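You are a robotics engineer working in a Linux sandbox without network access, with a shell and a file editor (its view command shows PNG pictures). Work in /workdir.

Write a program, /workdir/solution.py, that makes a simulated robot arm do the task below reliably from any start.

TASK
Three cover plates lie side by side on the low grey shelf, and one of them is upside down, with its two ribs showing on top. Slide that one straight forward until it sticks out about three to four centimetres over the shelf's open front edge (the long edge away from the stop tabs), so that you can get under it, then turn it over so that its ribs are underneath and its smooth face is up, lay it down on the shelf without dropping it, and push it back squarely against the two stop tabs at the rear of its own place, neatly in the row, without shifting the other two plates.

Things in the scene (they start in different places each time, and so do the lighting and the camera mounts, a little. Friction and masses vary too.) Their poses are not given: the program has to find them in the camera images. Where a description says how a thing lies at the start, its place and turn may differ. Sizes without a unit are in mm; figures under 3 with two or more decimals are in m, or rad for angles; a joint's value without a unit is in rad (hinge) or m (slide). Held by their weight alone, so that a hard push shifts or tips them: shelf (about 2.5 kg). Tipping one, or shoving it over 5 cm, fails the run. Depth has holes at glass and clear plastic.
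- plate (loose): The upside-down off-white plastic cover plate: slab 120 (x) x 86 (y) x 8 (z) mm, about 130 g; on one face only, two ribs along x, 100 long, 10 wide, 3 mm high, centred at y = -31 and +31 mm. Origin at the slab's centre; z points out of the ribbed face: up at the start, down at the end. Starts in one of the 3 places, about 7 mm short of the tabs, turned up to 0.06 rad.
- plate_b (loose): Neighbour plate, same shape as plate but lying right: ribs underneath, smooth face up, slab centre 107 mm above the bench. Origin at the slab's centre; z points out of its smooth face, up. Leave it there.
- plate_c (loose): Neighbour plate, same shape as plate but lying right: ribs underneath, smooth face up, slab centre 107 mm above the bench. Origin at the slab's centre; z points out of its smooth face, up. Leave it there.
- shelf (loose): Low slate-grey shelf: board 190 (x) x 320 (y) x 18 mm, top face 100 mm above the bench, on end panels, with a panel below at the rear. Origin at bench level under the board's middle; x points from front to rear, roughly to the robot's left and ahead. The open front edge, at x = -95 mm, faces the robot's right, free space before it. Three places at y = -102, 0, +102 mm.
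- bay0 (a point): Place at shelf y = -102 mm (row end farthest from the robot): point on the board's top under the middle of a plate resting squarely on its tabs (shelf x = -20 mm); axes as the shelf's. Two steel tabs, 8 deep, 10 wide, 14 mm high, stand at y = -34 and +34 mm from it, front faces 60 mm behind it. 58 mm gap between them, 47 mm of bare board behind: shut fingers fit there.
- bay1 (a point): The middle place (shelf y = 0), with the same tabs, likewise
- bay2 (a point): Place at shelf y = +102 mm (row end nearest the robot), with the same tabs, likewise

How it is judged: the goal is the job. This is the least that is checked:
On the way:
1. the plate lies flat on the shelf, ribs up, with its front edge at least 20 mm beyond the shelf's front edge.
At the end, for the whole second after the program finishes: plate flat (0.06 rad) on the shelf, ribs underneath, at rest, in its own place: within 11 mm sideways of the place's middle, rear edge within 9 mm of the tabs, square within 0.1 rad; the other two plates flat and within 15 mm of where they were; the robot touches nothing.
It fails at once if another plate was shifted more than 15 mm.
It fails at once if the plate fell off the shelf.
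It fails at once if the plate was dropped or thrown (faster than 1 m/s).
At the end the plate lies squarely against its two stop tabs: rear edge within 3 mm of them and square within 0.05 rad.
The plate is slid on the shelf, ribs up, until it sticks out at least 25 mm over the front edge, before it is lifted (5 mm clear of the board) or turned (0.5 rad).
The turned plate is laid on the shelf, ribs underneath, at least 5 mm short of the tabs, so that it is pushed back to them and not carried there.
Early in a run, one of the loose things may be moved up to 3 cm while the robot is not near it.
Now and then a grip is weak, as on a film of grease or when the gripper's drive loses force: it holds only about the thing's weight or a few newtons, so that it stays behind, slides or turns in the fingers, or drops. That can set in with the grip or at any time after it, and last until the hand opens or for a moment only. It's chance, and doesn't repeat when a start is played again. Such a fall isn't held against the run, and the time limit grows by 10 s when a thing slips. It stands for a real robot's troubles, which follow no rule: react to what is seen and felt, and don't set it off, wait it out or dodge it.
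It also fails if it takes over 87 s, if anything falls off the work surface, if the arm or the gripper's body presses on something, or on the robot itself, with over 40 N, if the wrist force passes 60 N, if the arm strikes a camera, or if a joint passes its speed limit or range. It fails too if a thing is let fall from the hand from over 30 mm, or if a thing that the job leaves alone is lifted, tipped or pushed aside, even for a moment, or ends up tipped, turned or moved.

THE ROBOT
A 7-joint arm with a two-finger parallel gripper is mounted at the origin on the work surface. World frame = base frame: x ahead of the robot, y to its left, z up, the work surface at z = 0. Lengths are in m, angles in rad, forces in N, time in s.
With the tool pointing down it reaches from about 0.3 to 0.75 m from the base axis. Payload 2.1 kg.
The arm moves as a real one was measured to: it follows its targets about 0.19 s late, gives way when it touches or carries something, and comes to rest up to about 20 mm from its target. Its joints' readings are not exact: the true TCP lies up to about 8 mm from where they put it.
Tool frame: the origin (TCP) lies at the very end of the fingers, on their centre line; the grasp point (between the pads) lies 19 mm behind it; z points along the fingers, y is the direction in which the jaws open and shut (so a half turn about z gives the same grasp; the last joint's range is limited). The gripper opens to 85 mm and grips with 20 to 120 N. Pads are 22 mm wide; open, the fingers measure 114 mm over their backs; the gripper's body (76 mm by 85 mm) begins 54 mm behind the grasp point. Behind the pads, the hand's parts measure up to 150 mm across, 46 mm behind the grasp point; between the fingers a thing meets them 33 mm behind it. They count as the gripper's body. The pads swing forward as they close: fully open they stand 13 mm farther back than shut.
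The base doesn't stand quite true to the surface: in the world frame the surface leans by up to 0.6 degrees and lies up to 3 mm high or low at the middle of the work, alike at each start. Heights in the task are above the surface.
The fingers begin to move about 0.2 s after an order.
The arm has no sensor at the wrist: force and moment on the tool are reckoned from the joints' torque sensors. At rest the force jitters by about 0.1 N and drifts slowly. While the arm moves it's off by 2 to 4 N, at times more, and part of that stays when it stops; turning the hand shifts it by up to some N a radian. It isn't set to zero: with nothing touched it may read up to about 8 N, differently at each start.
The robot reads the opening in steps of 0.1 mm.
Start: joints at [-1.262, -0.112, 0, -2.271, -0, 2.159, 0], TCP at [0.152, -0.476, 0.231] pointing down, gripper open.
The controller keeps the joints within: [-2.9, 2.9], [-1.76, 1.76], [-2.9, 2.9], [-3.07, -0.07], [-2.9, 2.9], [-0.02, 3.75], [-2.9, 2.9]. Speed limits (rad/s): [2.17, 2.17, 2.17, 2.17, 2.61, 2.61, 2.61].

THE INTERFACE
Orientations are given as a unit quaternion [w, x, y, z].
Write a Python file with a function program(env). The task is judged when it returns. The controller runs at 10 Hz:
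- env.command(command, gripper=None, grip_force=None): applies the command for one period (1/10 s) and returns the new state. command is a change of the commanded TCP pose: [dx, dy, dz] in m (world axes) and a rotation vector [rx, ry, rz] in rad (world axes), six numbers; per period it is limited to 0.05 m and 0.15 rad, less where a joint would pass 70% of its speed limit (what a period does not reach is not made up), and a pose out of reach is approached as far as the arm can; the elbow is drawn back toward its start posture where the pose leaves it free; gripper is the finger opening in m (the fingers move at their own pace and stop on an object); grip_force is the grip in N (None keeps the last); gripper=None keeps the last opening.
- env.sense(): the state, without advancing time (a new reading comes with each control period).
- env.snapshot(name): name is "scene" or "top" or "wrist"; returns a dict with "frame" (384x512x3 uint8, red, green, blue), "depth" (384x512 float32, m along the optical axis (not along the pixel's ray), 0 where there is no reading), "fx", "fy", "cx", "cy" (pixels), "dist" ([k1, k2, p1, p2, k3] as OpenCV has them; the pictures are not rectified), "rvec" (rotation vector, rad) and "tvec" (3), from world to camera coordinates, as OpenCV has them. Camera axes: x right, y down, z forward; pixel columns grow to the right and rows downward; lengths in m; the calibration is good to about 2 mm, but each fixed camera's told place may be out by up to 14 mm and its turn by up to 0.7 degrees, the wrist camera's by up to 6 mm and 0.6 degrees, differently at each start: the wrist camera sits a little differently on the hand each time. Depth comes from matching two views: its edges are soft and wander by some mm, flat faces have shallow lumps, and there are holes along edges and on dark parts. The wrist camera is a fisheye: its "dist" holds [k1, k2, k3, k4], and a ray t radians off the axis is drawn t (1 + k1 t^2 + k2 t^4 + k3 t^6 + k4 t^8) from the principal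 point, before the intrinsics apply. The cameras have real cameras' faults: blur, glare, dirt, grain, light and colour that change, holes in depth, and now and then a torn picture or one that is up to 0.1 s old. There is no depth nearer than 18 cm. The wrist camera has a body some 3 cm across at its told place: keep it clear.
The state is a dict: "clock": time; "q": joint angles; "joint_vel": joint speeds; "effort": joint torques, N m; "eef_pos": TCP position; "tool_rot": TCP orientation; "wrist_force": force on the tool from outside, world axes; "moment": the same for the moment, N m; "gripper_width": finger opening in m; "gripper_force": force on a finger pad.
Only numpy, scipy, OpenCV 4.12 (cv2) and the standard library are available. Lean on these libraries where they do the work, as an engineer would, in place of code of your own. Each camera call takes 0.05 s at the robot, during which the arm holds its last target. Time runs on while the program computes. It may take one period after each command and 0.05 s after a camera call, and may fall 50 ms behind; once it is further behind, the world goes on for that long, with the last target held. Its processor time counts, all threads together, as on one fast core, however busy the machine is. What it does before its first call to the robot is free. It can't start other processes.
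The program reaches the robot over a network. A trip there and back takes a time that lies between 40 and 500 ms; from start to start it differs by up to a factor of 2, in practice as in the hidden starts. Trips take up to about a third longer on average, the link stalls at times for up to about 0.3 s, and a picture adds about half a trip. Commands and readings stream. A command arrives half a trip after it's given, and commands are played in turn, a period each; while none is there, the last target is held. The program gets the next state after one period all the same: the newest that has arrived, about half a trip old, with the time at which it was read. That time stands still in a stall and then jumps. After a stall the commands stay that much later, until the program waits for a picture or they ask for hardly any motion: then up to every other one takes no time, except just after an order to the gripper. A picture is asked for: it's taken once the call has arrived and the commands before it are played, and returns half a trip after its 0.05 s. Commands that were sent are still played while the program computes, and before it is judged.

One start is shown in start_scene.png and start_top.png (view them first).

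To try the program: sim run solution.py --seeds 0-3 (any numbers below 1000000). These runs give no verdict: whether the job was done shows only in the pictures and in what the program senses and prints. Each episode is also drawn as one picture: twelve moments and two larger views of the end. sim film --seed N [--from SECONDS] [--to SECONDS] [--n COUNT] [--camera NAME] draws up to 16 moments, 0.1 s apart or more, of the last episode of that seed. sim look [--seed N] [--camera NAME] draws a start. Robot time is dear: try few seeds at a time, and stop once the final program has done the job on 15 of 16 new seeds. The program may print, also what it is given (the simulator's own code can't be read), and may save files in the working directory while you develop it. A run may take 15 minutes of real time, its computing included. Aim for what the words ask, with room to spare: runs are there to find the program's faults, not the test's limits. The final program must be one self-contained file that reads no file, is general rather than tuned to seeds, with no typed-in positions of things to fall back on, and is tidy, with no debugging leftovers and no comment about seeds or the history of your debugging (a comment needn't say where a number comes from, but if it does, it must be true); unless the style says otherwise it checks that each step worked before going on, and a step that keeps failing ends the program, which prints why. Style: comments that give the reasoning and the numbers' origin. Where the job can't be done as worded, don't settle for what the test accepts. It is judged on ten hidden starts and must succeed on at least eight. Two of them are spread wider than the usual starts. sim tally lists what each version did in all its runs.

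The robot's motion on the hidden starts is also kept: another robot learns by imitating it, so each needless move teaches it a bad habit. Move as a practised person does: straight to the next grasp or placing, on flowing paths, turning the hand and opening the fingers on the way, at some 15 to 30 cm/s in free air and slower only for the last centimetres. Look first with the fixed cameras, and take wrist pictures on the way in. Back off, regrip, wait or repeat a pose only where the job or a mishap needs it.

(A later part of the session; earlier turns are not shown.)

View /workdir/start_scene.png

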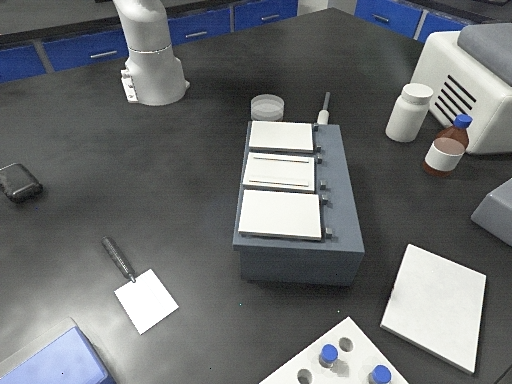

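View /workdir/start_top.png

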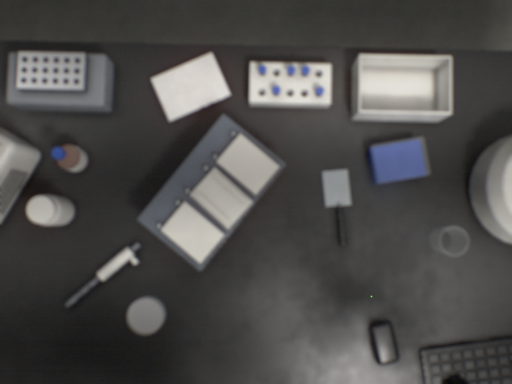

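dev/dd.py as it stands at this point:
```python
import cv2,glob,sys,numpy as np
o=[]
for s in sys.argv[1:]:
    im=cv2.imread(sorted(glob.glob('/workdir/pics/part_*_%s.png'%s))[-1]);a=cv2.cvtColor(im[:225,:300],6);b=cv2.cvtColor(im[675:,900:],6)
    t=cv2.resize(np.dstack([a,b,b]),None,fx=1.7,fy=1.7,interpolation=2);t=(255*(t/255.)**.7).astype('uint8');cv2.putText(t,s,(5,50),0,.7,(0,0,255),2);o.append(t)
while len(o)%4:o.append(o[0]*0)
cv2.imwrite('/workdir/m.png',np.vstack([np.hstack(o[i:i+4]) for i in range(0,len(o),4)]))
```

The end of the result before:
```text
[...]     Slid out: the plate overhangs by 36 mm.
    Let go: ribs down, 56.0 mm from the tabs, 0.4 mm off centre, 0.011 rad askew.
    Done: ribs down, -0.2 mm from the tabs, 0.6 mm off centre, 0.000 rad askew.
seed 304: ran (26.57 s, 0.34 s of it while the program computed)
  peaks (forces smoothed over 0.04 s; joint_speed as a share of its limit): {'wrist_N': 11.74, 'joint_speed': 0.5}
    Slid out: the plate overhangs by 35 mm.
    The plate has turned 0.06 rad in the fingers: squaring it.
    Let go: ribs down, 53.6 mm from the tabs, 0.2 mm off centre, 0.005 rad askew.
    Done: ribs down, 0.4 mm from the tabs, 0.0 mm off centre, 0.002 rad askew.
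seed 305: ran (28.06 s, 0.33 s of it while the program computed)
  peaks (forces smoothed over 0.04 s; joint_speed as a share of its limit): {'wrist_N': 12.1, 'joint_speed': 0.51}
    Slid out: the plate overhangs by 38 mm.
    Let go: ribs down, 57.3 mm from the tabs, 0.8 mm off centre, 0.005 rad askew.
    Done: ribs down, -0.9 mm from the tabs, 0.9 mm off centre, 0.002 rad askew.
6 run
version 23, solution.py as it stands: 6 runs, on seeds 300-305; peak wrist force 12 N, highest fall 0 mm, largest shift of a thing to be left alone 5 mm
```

```bash
cd /workdir; sim run solution.py --seeds 306-310 | tee -a dev/runs.txt | grep -v -e drawn -e printed; sim tally | tail -1; for s in 300 301 302 303 304 305 306 307 308 309 310; do sim film --seed $s --n 16 --camera top >/dev/null; done; python3 dev/dd.py 300 301 302 303 304 305 306 307 308 309 310
```

View /workdir/m.png

```text
seed 306: ran (27.0 s, 0.39 s of it while the program computed)
  peaks (forces smoothed over 0.04 s; joint_speed as a share of its limit): {'wrist_N': 8.46, 'joint_speed': 0.5}
    Slid out: the plate overhangs by 34 mm.
    Let go: ribs down, 53.7 mm from the tabs, 1.3 mm off centre, 0.012 rad askew.
    Done: ribs down, -0.8 mm from the tabs, 1.4 mm off centre, 0.004 rad askew.
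seed 307: ran (26.12 s, 0.3 s of it while the program computed)
  peaks (forces smoothed over 0.04 s; joint_speed as a share of its limit): {'wrist_N': 10.32, 'joint_speed': 0.51}
    Slid out: the plate overhangs by 35 mm.
    Let go: ribs down, 53.0 mm from the tabs, 0.1 mm off centre, 0.006 rad askew.
    Done: ribs down, -1.1 mm from the tabs, 1.2 mm off centre, 0.007 rad askew.
seed 308: ran (27.07 s, 0.42 s of it while the program computed)
  peaks (forces smoothed over 0.04 s; joint_speed as a share of its limit): {'wrist_N': 10.31, 'joint_speed': 0.51}
    Slid out: the plate overhangs by 35 mm.
    Let go: ribs down, 54.1 mm from the tabs, 0.3 mm off centre, 0.033 rad askew.
    Done: ribs down, -0.4 mm from the tabs, 0.7 mm off centre, 0.003 rad askew.
seed 309: ran (27.11 s, 0.33 s of it while the program computed)
  peaks (forces smoothed over 0.04 s; joint_speed as a share of its limit): {'wrist_N': 10.12, 'joint_speed': 0.51}
    Slid out: the plate overhangs by 36 mm.
    Let go: ribs down, 56.9 mm from the tabs, 1.0 mm off centre, 0.002 rad askew.
    Done: ribs down, 0.1 mm from the tabs, 1.1 mm off centre, 0.002 rad askew.
seed 310: ran (28.1 s, 0.54 s of it while the program computed)
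  peaks (forces smoothed over 0.04 s; joint_speed as a share of its limit): {'wrist_N': 10.47, 'joint_speed': 0.5}
    Slid out: the plate overhangs by 36 mm.
    Let go: ribs down, 52.3 mm from the tabs, 1.1 mm off centre, 0.008 rad askew.
    Done: ribs down, -0.5 mm from the tabs, 0.3 mm off centre, 0.003 rad askew.
5 run
version 23, solution.py as it stands: 11 runs, on seeds 300-310; peak wrist force 12 N, highest fall 0 mm, largest shift of a thing to be left alone 5 mm
```

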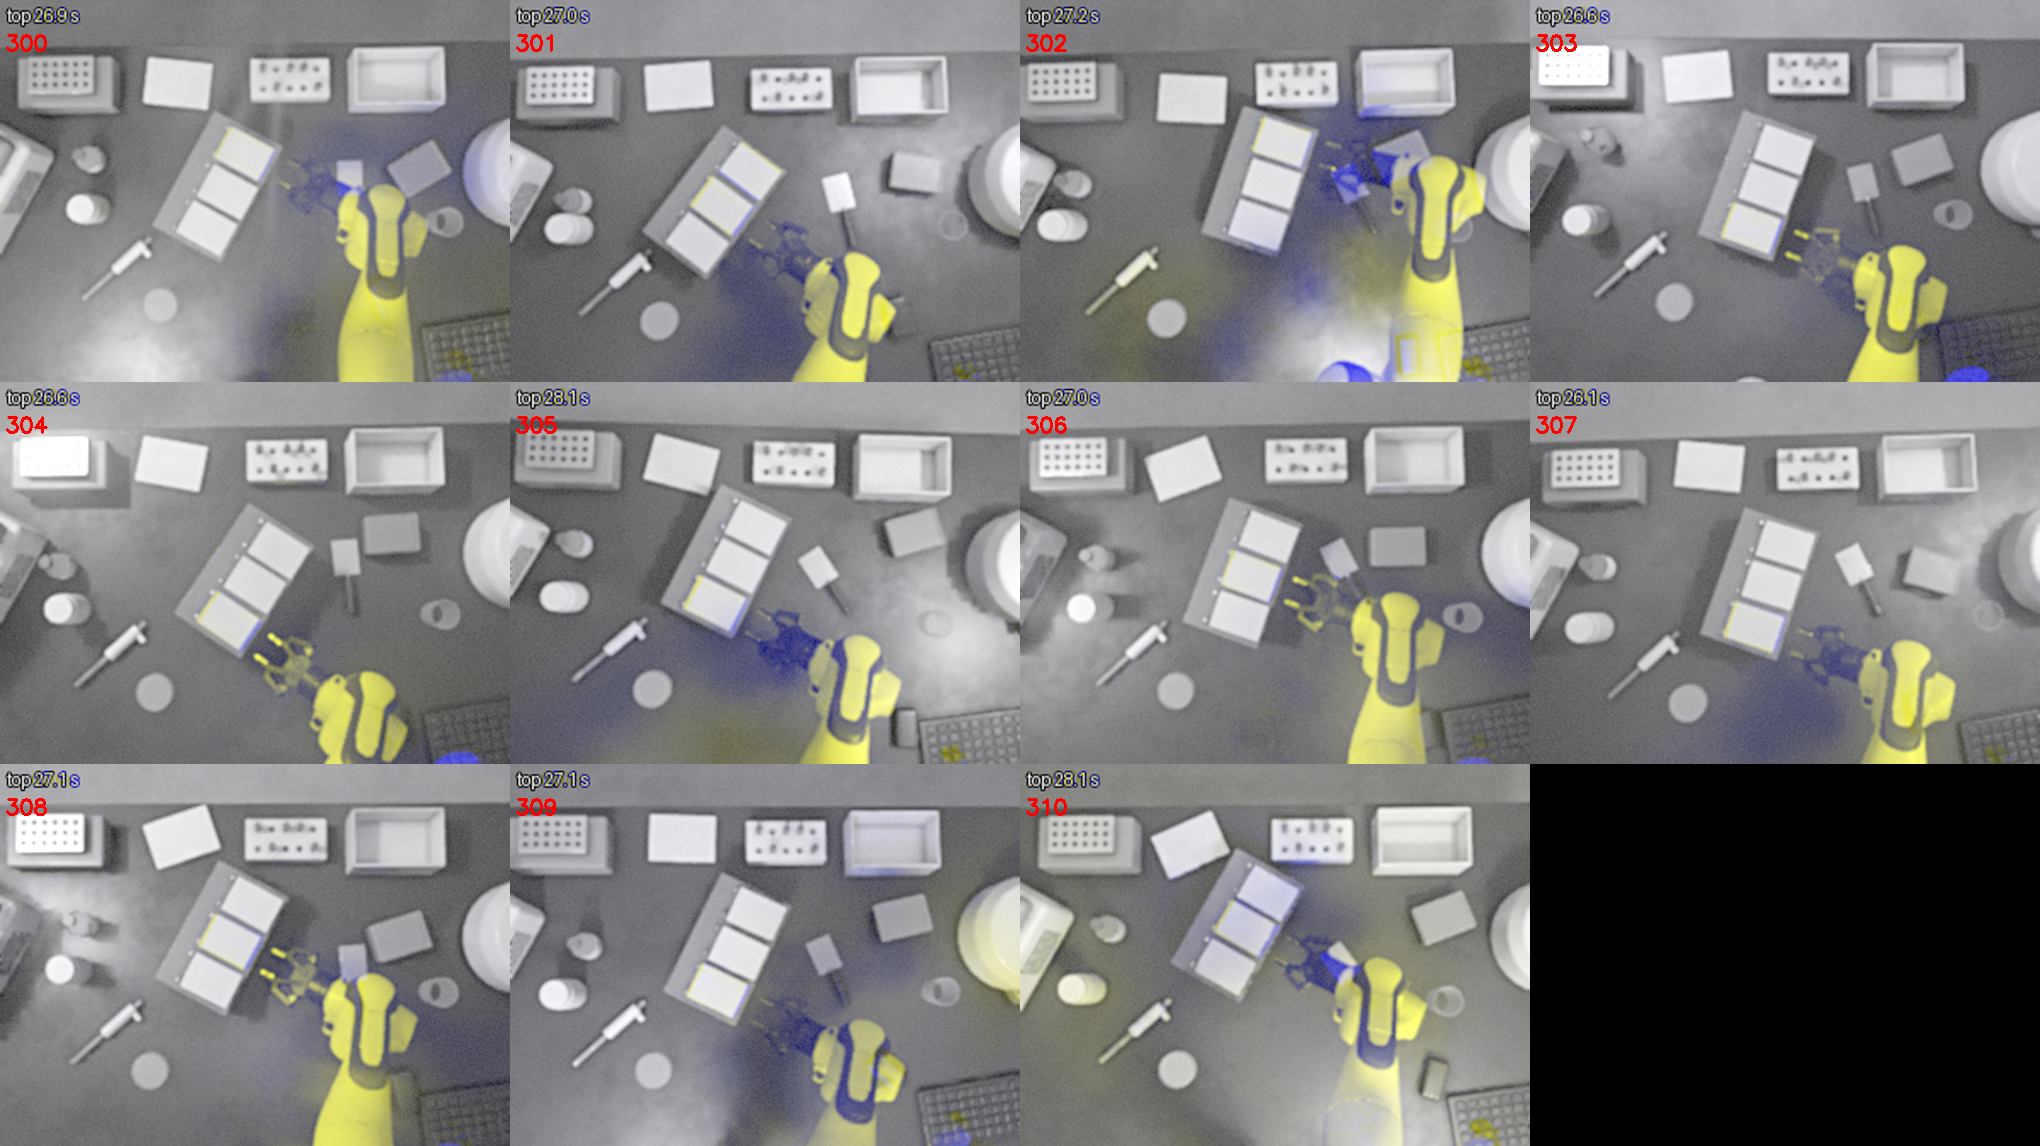

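```bash
cd /workdir; sim film --seed 301 --from 13.8 --to 21.3 --n 16 --camera scene; python3 -c "
import cv2,glob,os,numpy as np
im=cv2.imread(max(glob.glob('pics/part_*_301.png'),key=os.path.getmtime))
o=[cv2.resize(im[r*225+50:r*225+190,c*300+70:c*300+230],None,fx=3,fy=3,interpolation=2) for r in range(4) for c in range(4)]
cv2.imwrite('m.png',np.vstack([np.hstack(o[i:i+4]) for i in range(0,16,4)]))"
```

View /workdir/m.png

```text
picture: /workdir/pics/part_26_301.png
```

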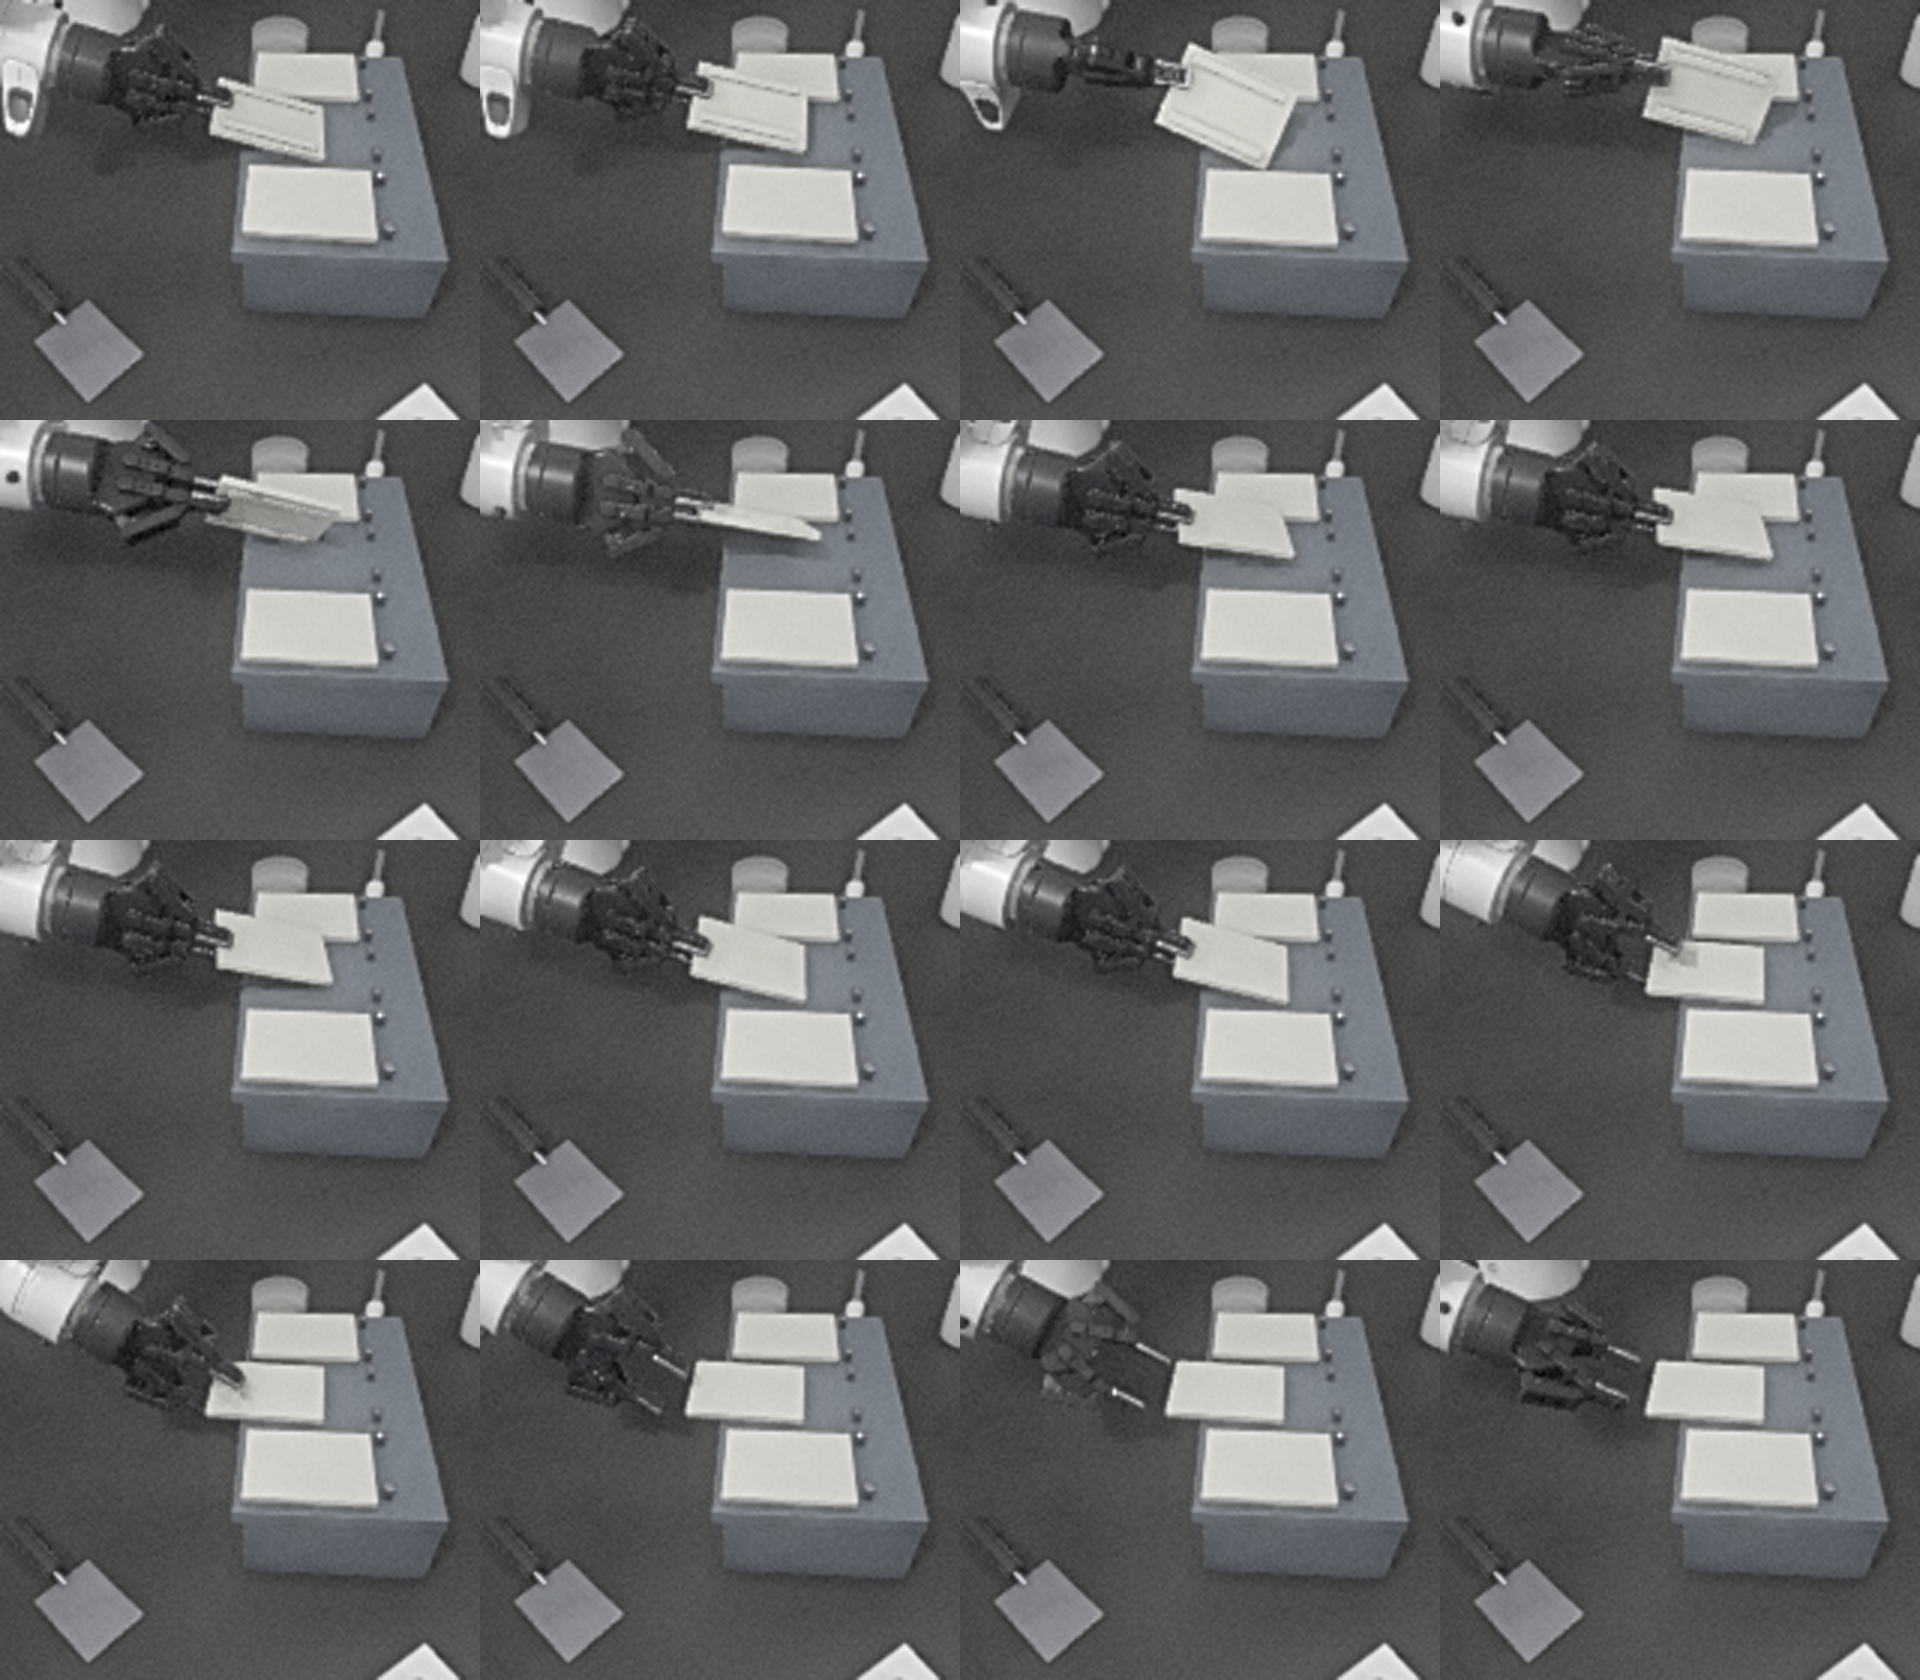

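```bash
cd /workdir; sim run solution.py --seeds 311-315 | tee -a dev/runs.txt | grep -v -e drawn -e printed; sim tally | tail -9; python3 -c "
import cv2,glob,os,numpy as np
o=[]
for s in range(300,316):
    im=cv2.imread(max(glob.glob('pics/film_*_%d.png'%s),key=os.path.getmtime))
    t=np.hstack([cv2.resize(im[r+40:r+190,c+70:c+250],None,fx=1.4,fy=1.4,interpolation=2) for r,c in((0,0),(450,900))]);cv2.putText(t,str(s),(3,18),0,.6,(0,255,255),2);o.append(t)
cv2.imwrite('m.png',np.vstack([np.hstack(o[i:i+4]) for i in range(0,16,4)]))"; grep -n -i -E "seed|debug|open\(|import " solution.py
```

View /workdir/m.png

```text
seed 311: ran (40.44 s, 0.6 s of it while the program computed)
  peaks (forces smoothed over 0.04 s; joint_speed as a share of its limit): {'wrist_N': 9.19, 'joint_speed': 0.5}
    Slid out: the plate overhangs by 37 mm.
    The grip gave way in the turn.
    Let go: ribs up, 53.4 mm from the tabs, 0.9 mm off centre, 0.017 rad askew.
    Let go: ribs down, 57.4 mm from the tabs, 1.1 mm off centre, 0.001 rad askew.
    Done: ribs down, 0.1 mm from the tabs, 1.0 mm off centre, 0.001 rad askew.
seed 312: ran (27.86 s, 0.29 s of it while the program computed)
  peaks (forces smoothed over 0.04 s; joint_speed as a share of its limit): {'wrist_N': 10.66, 'joint_speed': 0.5}
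    Slid out: the plate overhangs by 34 mm.
    Let go: ribs down, 55.2 mm from the tabs, 0.8 mm off centre, 0.015 rad askew.
    Done: ribs down, -0.3 mm from the tabs, 2.2 mm off centre, 0.005 rad askew.
seed 313: ran (28.41 s, 0.42 s of it while the program computed)
  peaks (forces smoothed over 0.04 s; joint_speed as a share of its limit): {'wrist_N': 11.17, 'joint_speed': 0.51}
    Slid out: the plate overhangs by 38 mm.
    The plate has turned 0.25 rad in the fingers: squaring it.
    Let go: ribs down, 52.1 mm from the tabs, 1.3 mm off centre, 0.000 rad askew.
    Done: ribs down, -0.2 mm from the tabs, 3.1 mm off centre, 0.002 rad askew.
seed 314: ran (26.88 s, 0.13 s of it while the program computed)
  peaks (forces smoothed over 0.04 s; joint_speed as a share of its limit): {'wrist_N': 8.31, 'joint_speed': 0.5}
    Slid out: the plate overhangs by 36 mm.
    Let go: ribs down, 56.9 mm from the tabs, 0.7 mm off centre, 0.005 rad askew.
    Done: ribs down, 0.1 mm from the tabs, 1.0 mm off centre, 0.000 rad askew.
seed 315: ran (27.89 s, 0.48 s of it while the program computed)
  peaks (forces smoothed over 0.04 s; joint_speed as a share of its limit): {'wrist_N': 8.92, 'joint_speed': 0.49}
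    Slid out: the plate overhangs by 38 mm.
    Let go: ribs down, 54.7 mm from the tabs, 2.6 mm off centre, 0.028 rad askew.
    Done: ribs down, -0.1 mm from the tabs, 1.3 mm off centre, 0.001 rad askew.
5 run
version 15, dev/faulty.py: 1 runs, on seeds 12; peak wrist force 9 N, highest fall 0 mm, largest shift of a thing to be left alone 0 mm
version 16, solution.py: 10 runs, on seeds 100-109; peak wrist force 11 N, highest fall 0 mm, largest shift of a thing to be left alone 20 mm
version 17, dev/logged.py: 2 runs, on seeds 101,109; peak wrist force 11 N, highest fall 0 mm, largest shift of a thing to be left alone 0 mm
version 18, dev/logged.py: 1 runs, on seeds 109; peak wrist force 9 N, highest fall 0 mm, largest shift of a thing to be left alone 0 mm
version 19, solution.py: 6 runs, on seeds 200-205; peak wrist force 10 N, highest fall 0 mm, largest shift of a thing to be left alone 1 mm
version 20, dev/logged.py: 1 runs, on seeds 203; peak wrist force 9 N, highest fall 29 mm, largest shift of a thing to be left alone 2 mm
version 21, dev/logged.py: 1 runs, on seeds 203; peak wrist force 9 N, highest fall 0 mm, largest shift of a thing to be left alone 1 mm
version 22, dev/faulty.py: 1 runs, on seeds 12; peak wrist force 9 N, highest fall 0 mm, largest shift of a thing to be left alone 0 mm
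version 23, solution.py as it stands: 16 runs, on seeds 300-315; peak wrist force 12 N, highest fall 0 mm, largest shift of a thing to be left alone 7 mm
13:import cv2
14:import numpy as np
15:from numpy.linalg import inv, norm
16:from scipy.spatial.transform import Rotation
```

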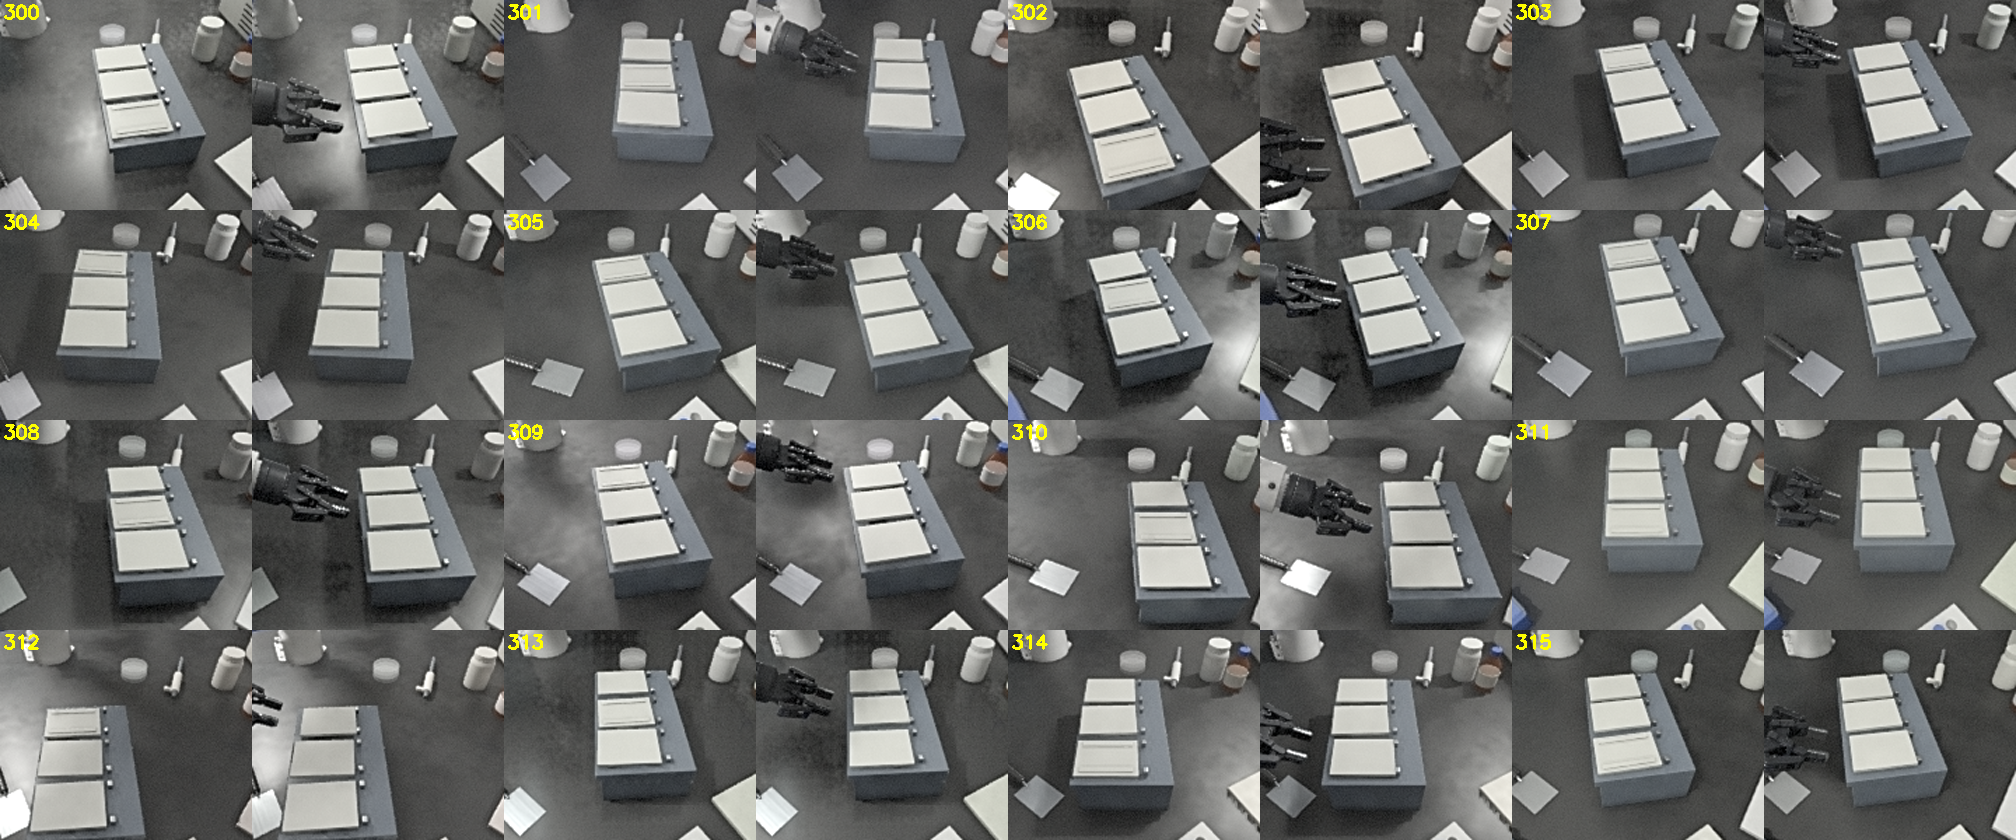

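```bash
cd /workdir; for s in 311 312 313 314 315; do sim film --seed $s --n 16 --camera top >/dev/null; done; python3 dev/dd.py 311 312 313 314 315
```

View /workdir/m.png

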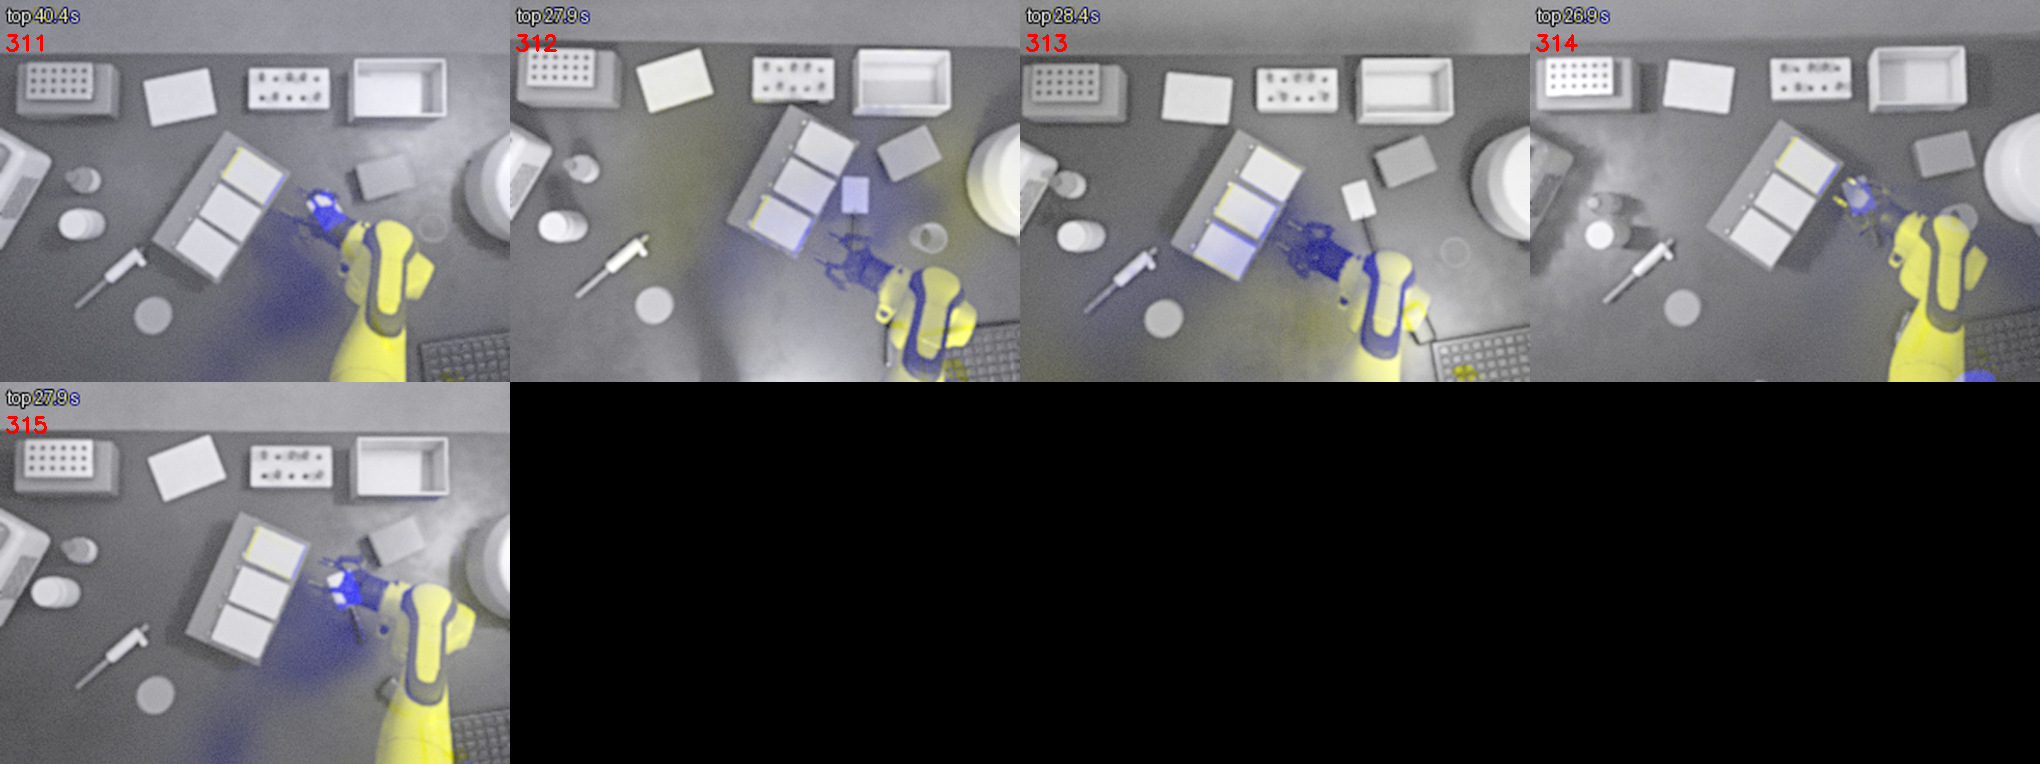

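```bash
cd /workdir; python3 -c "
import cv2,numpy as np
m=cv2.imread('m.png');o=[]
for x,y in((700,40),(1150,100)):
    t=cv2.resize(m[y:y+200,x:x+200],None,fx=4,fy=4,interpolation=2).astype(float);g=t.mean(2,keepdims=True);o.append(np.clip(g+2.5*(t-g),0,255).astype('uint8'))
cv2.imwrite('m2.png',np.hstack(o))"
```

View /workdir/m2.png

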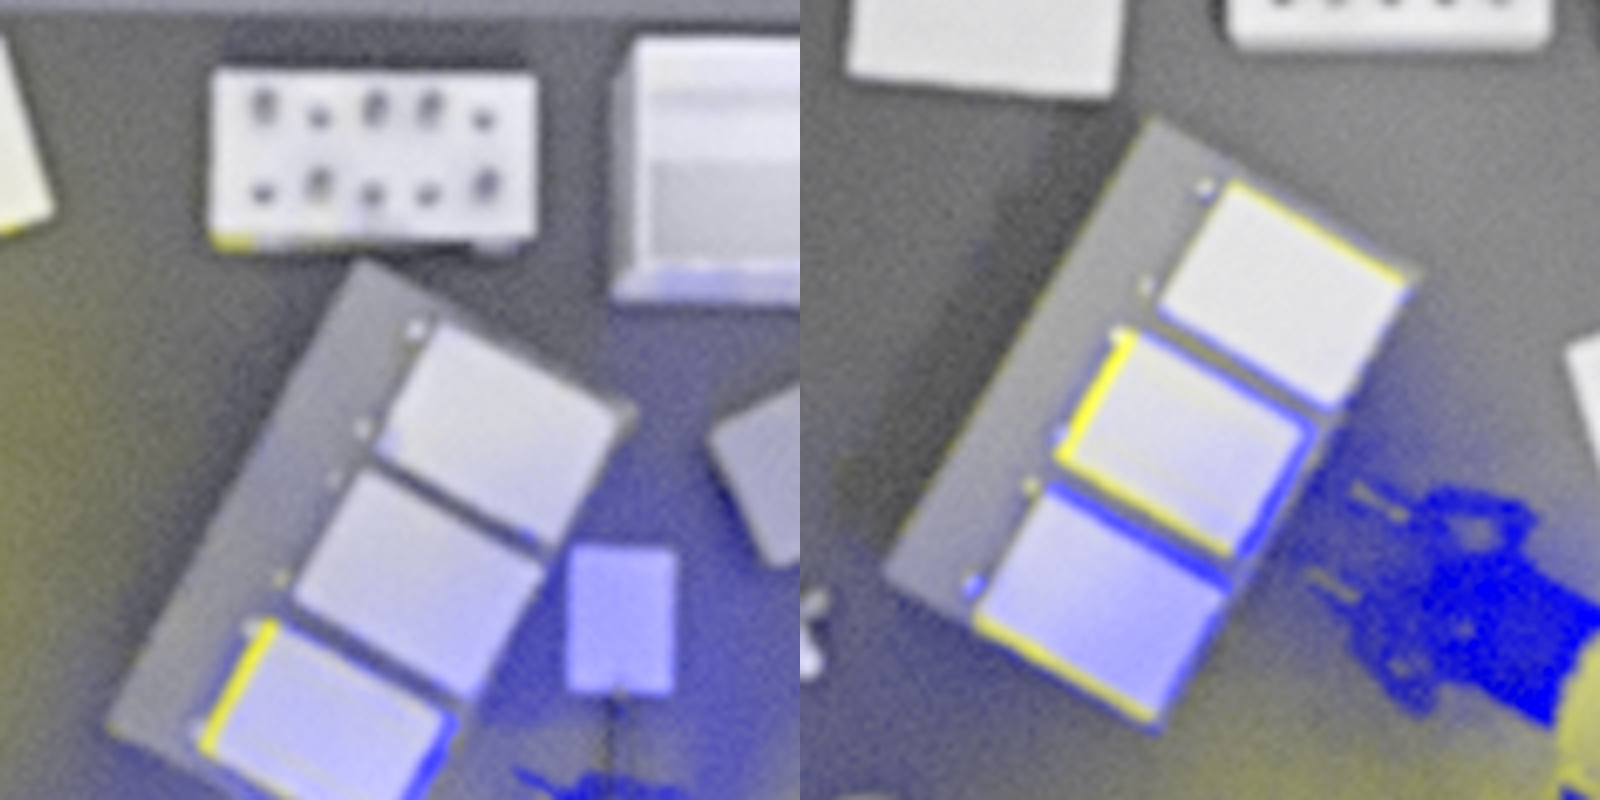

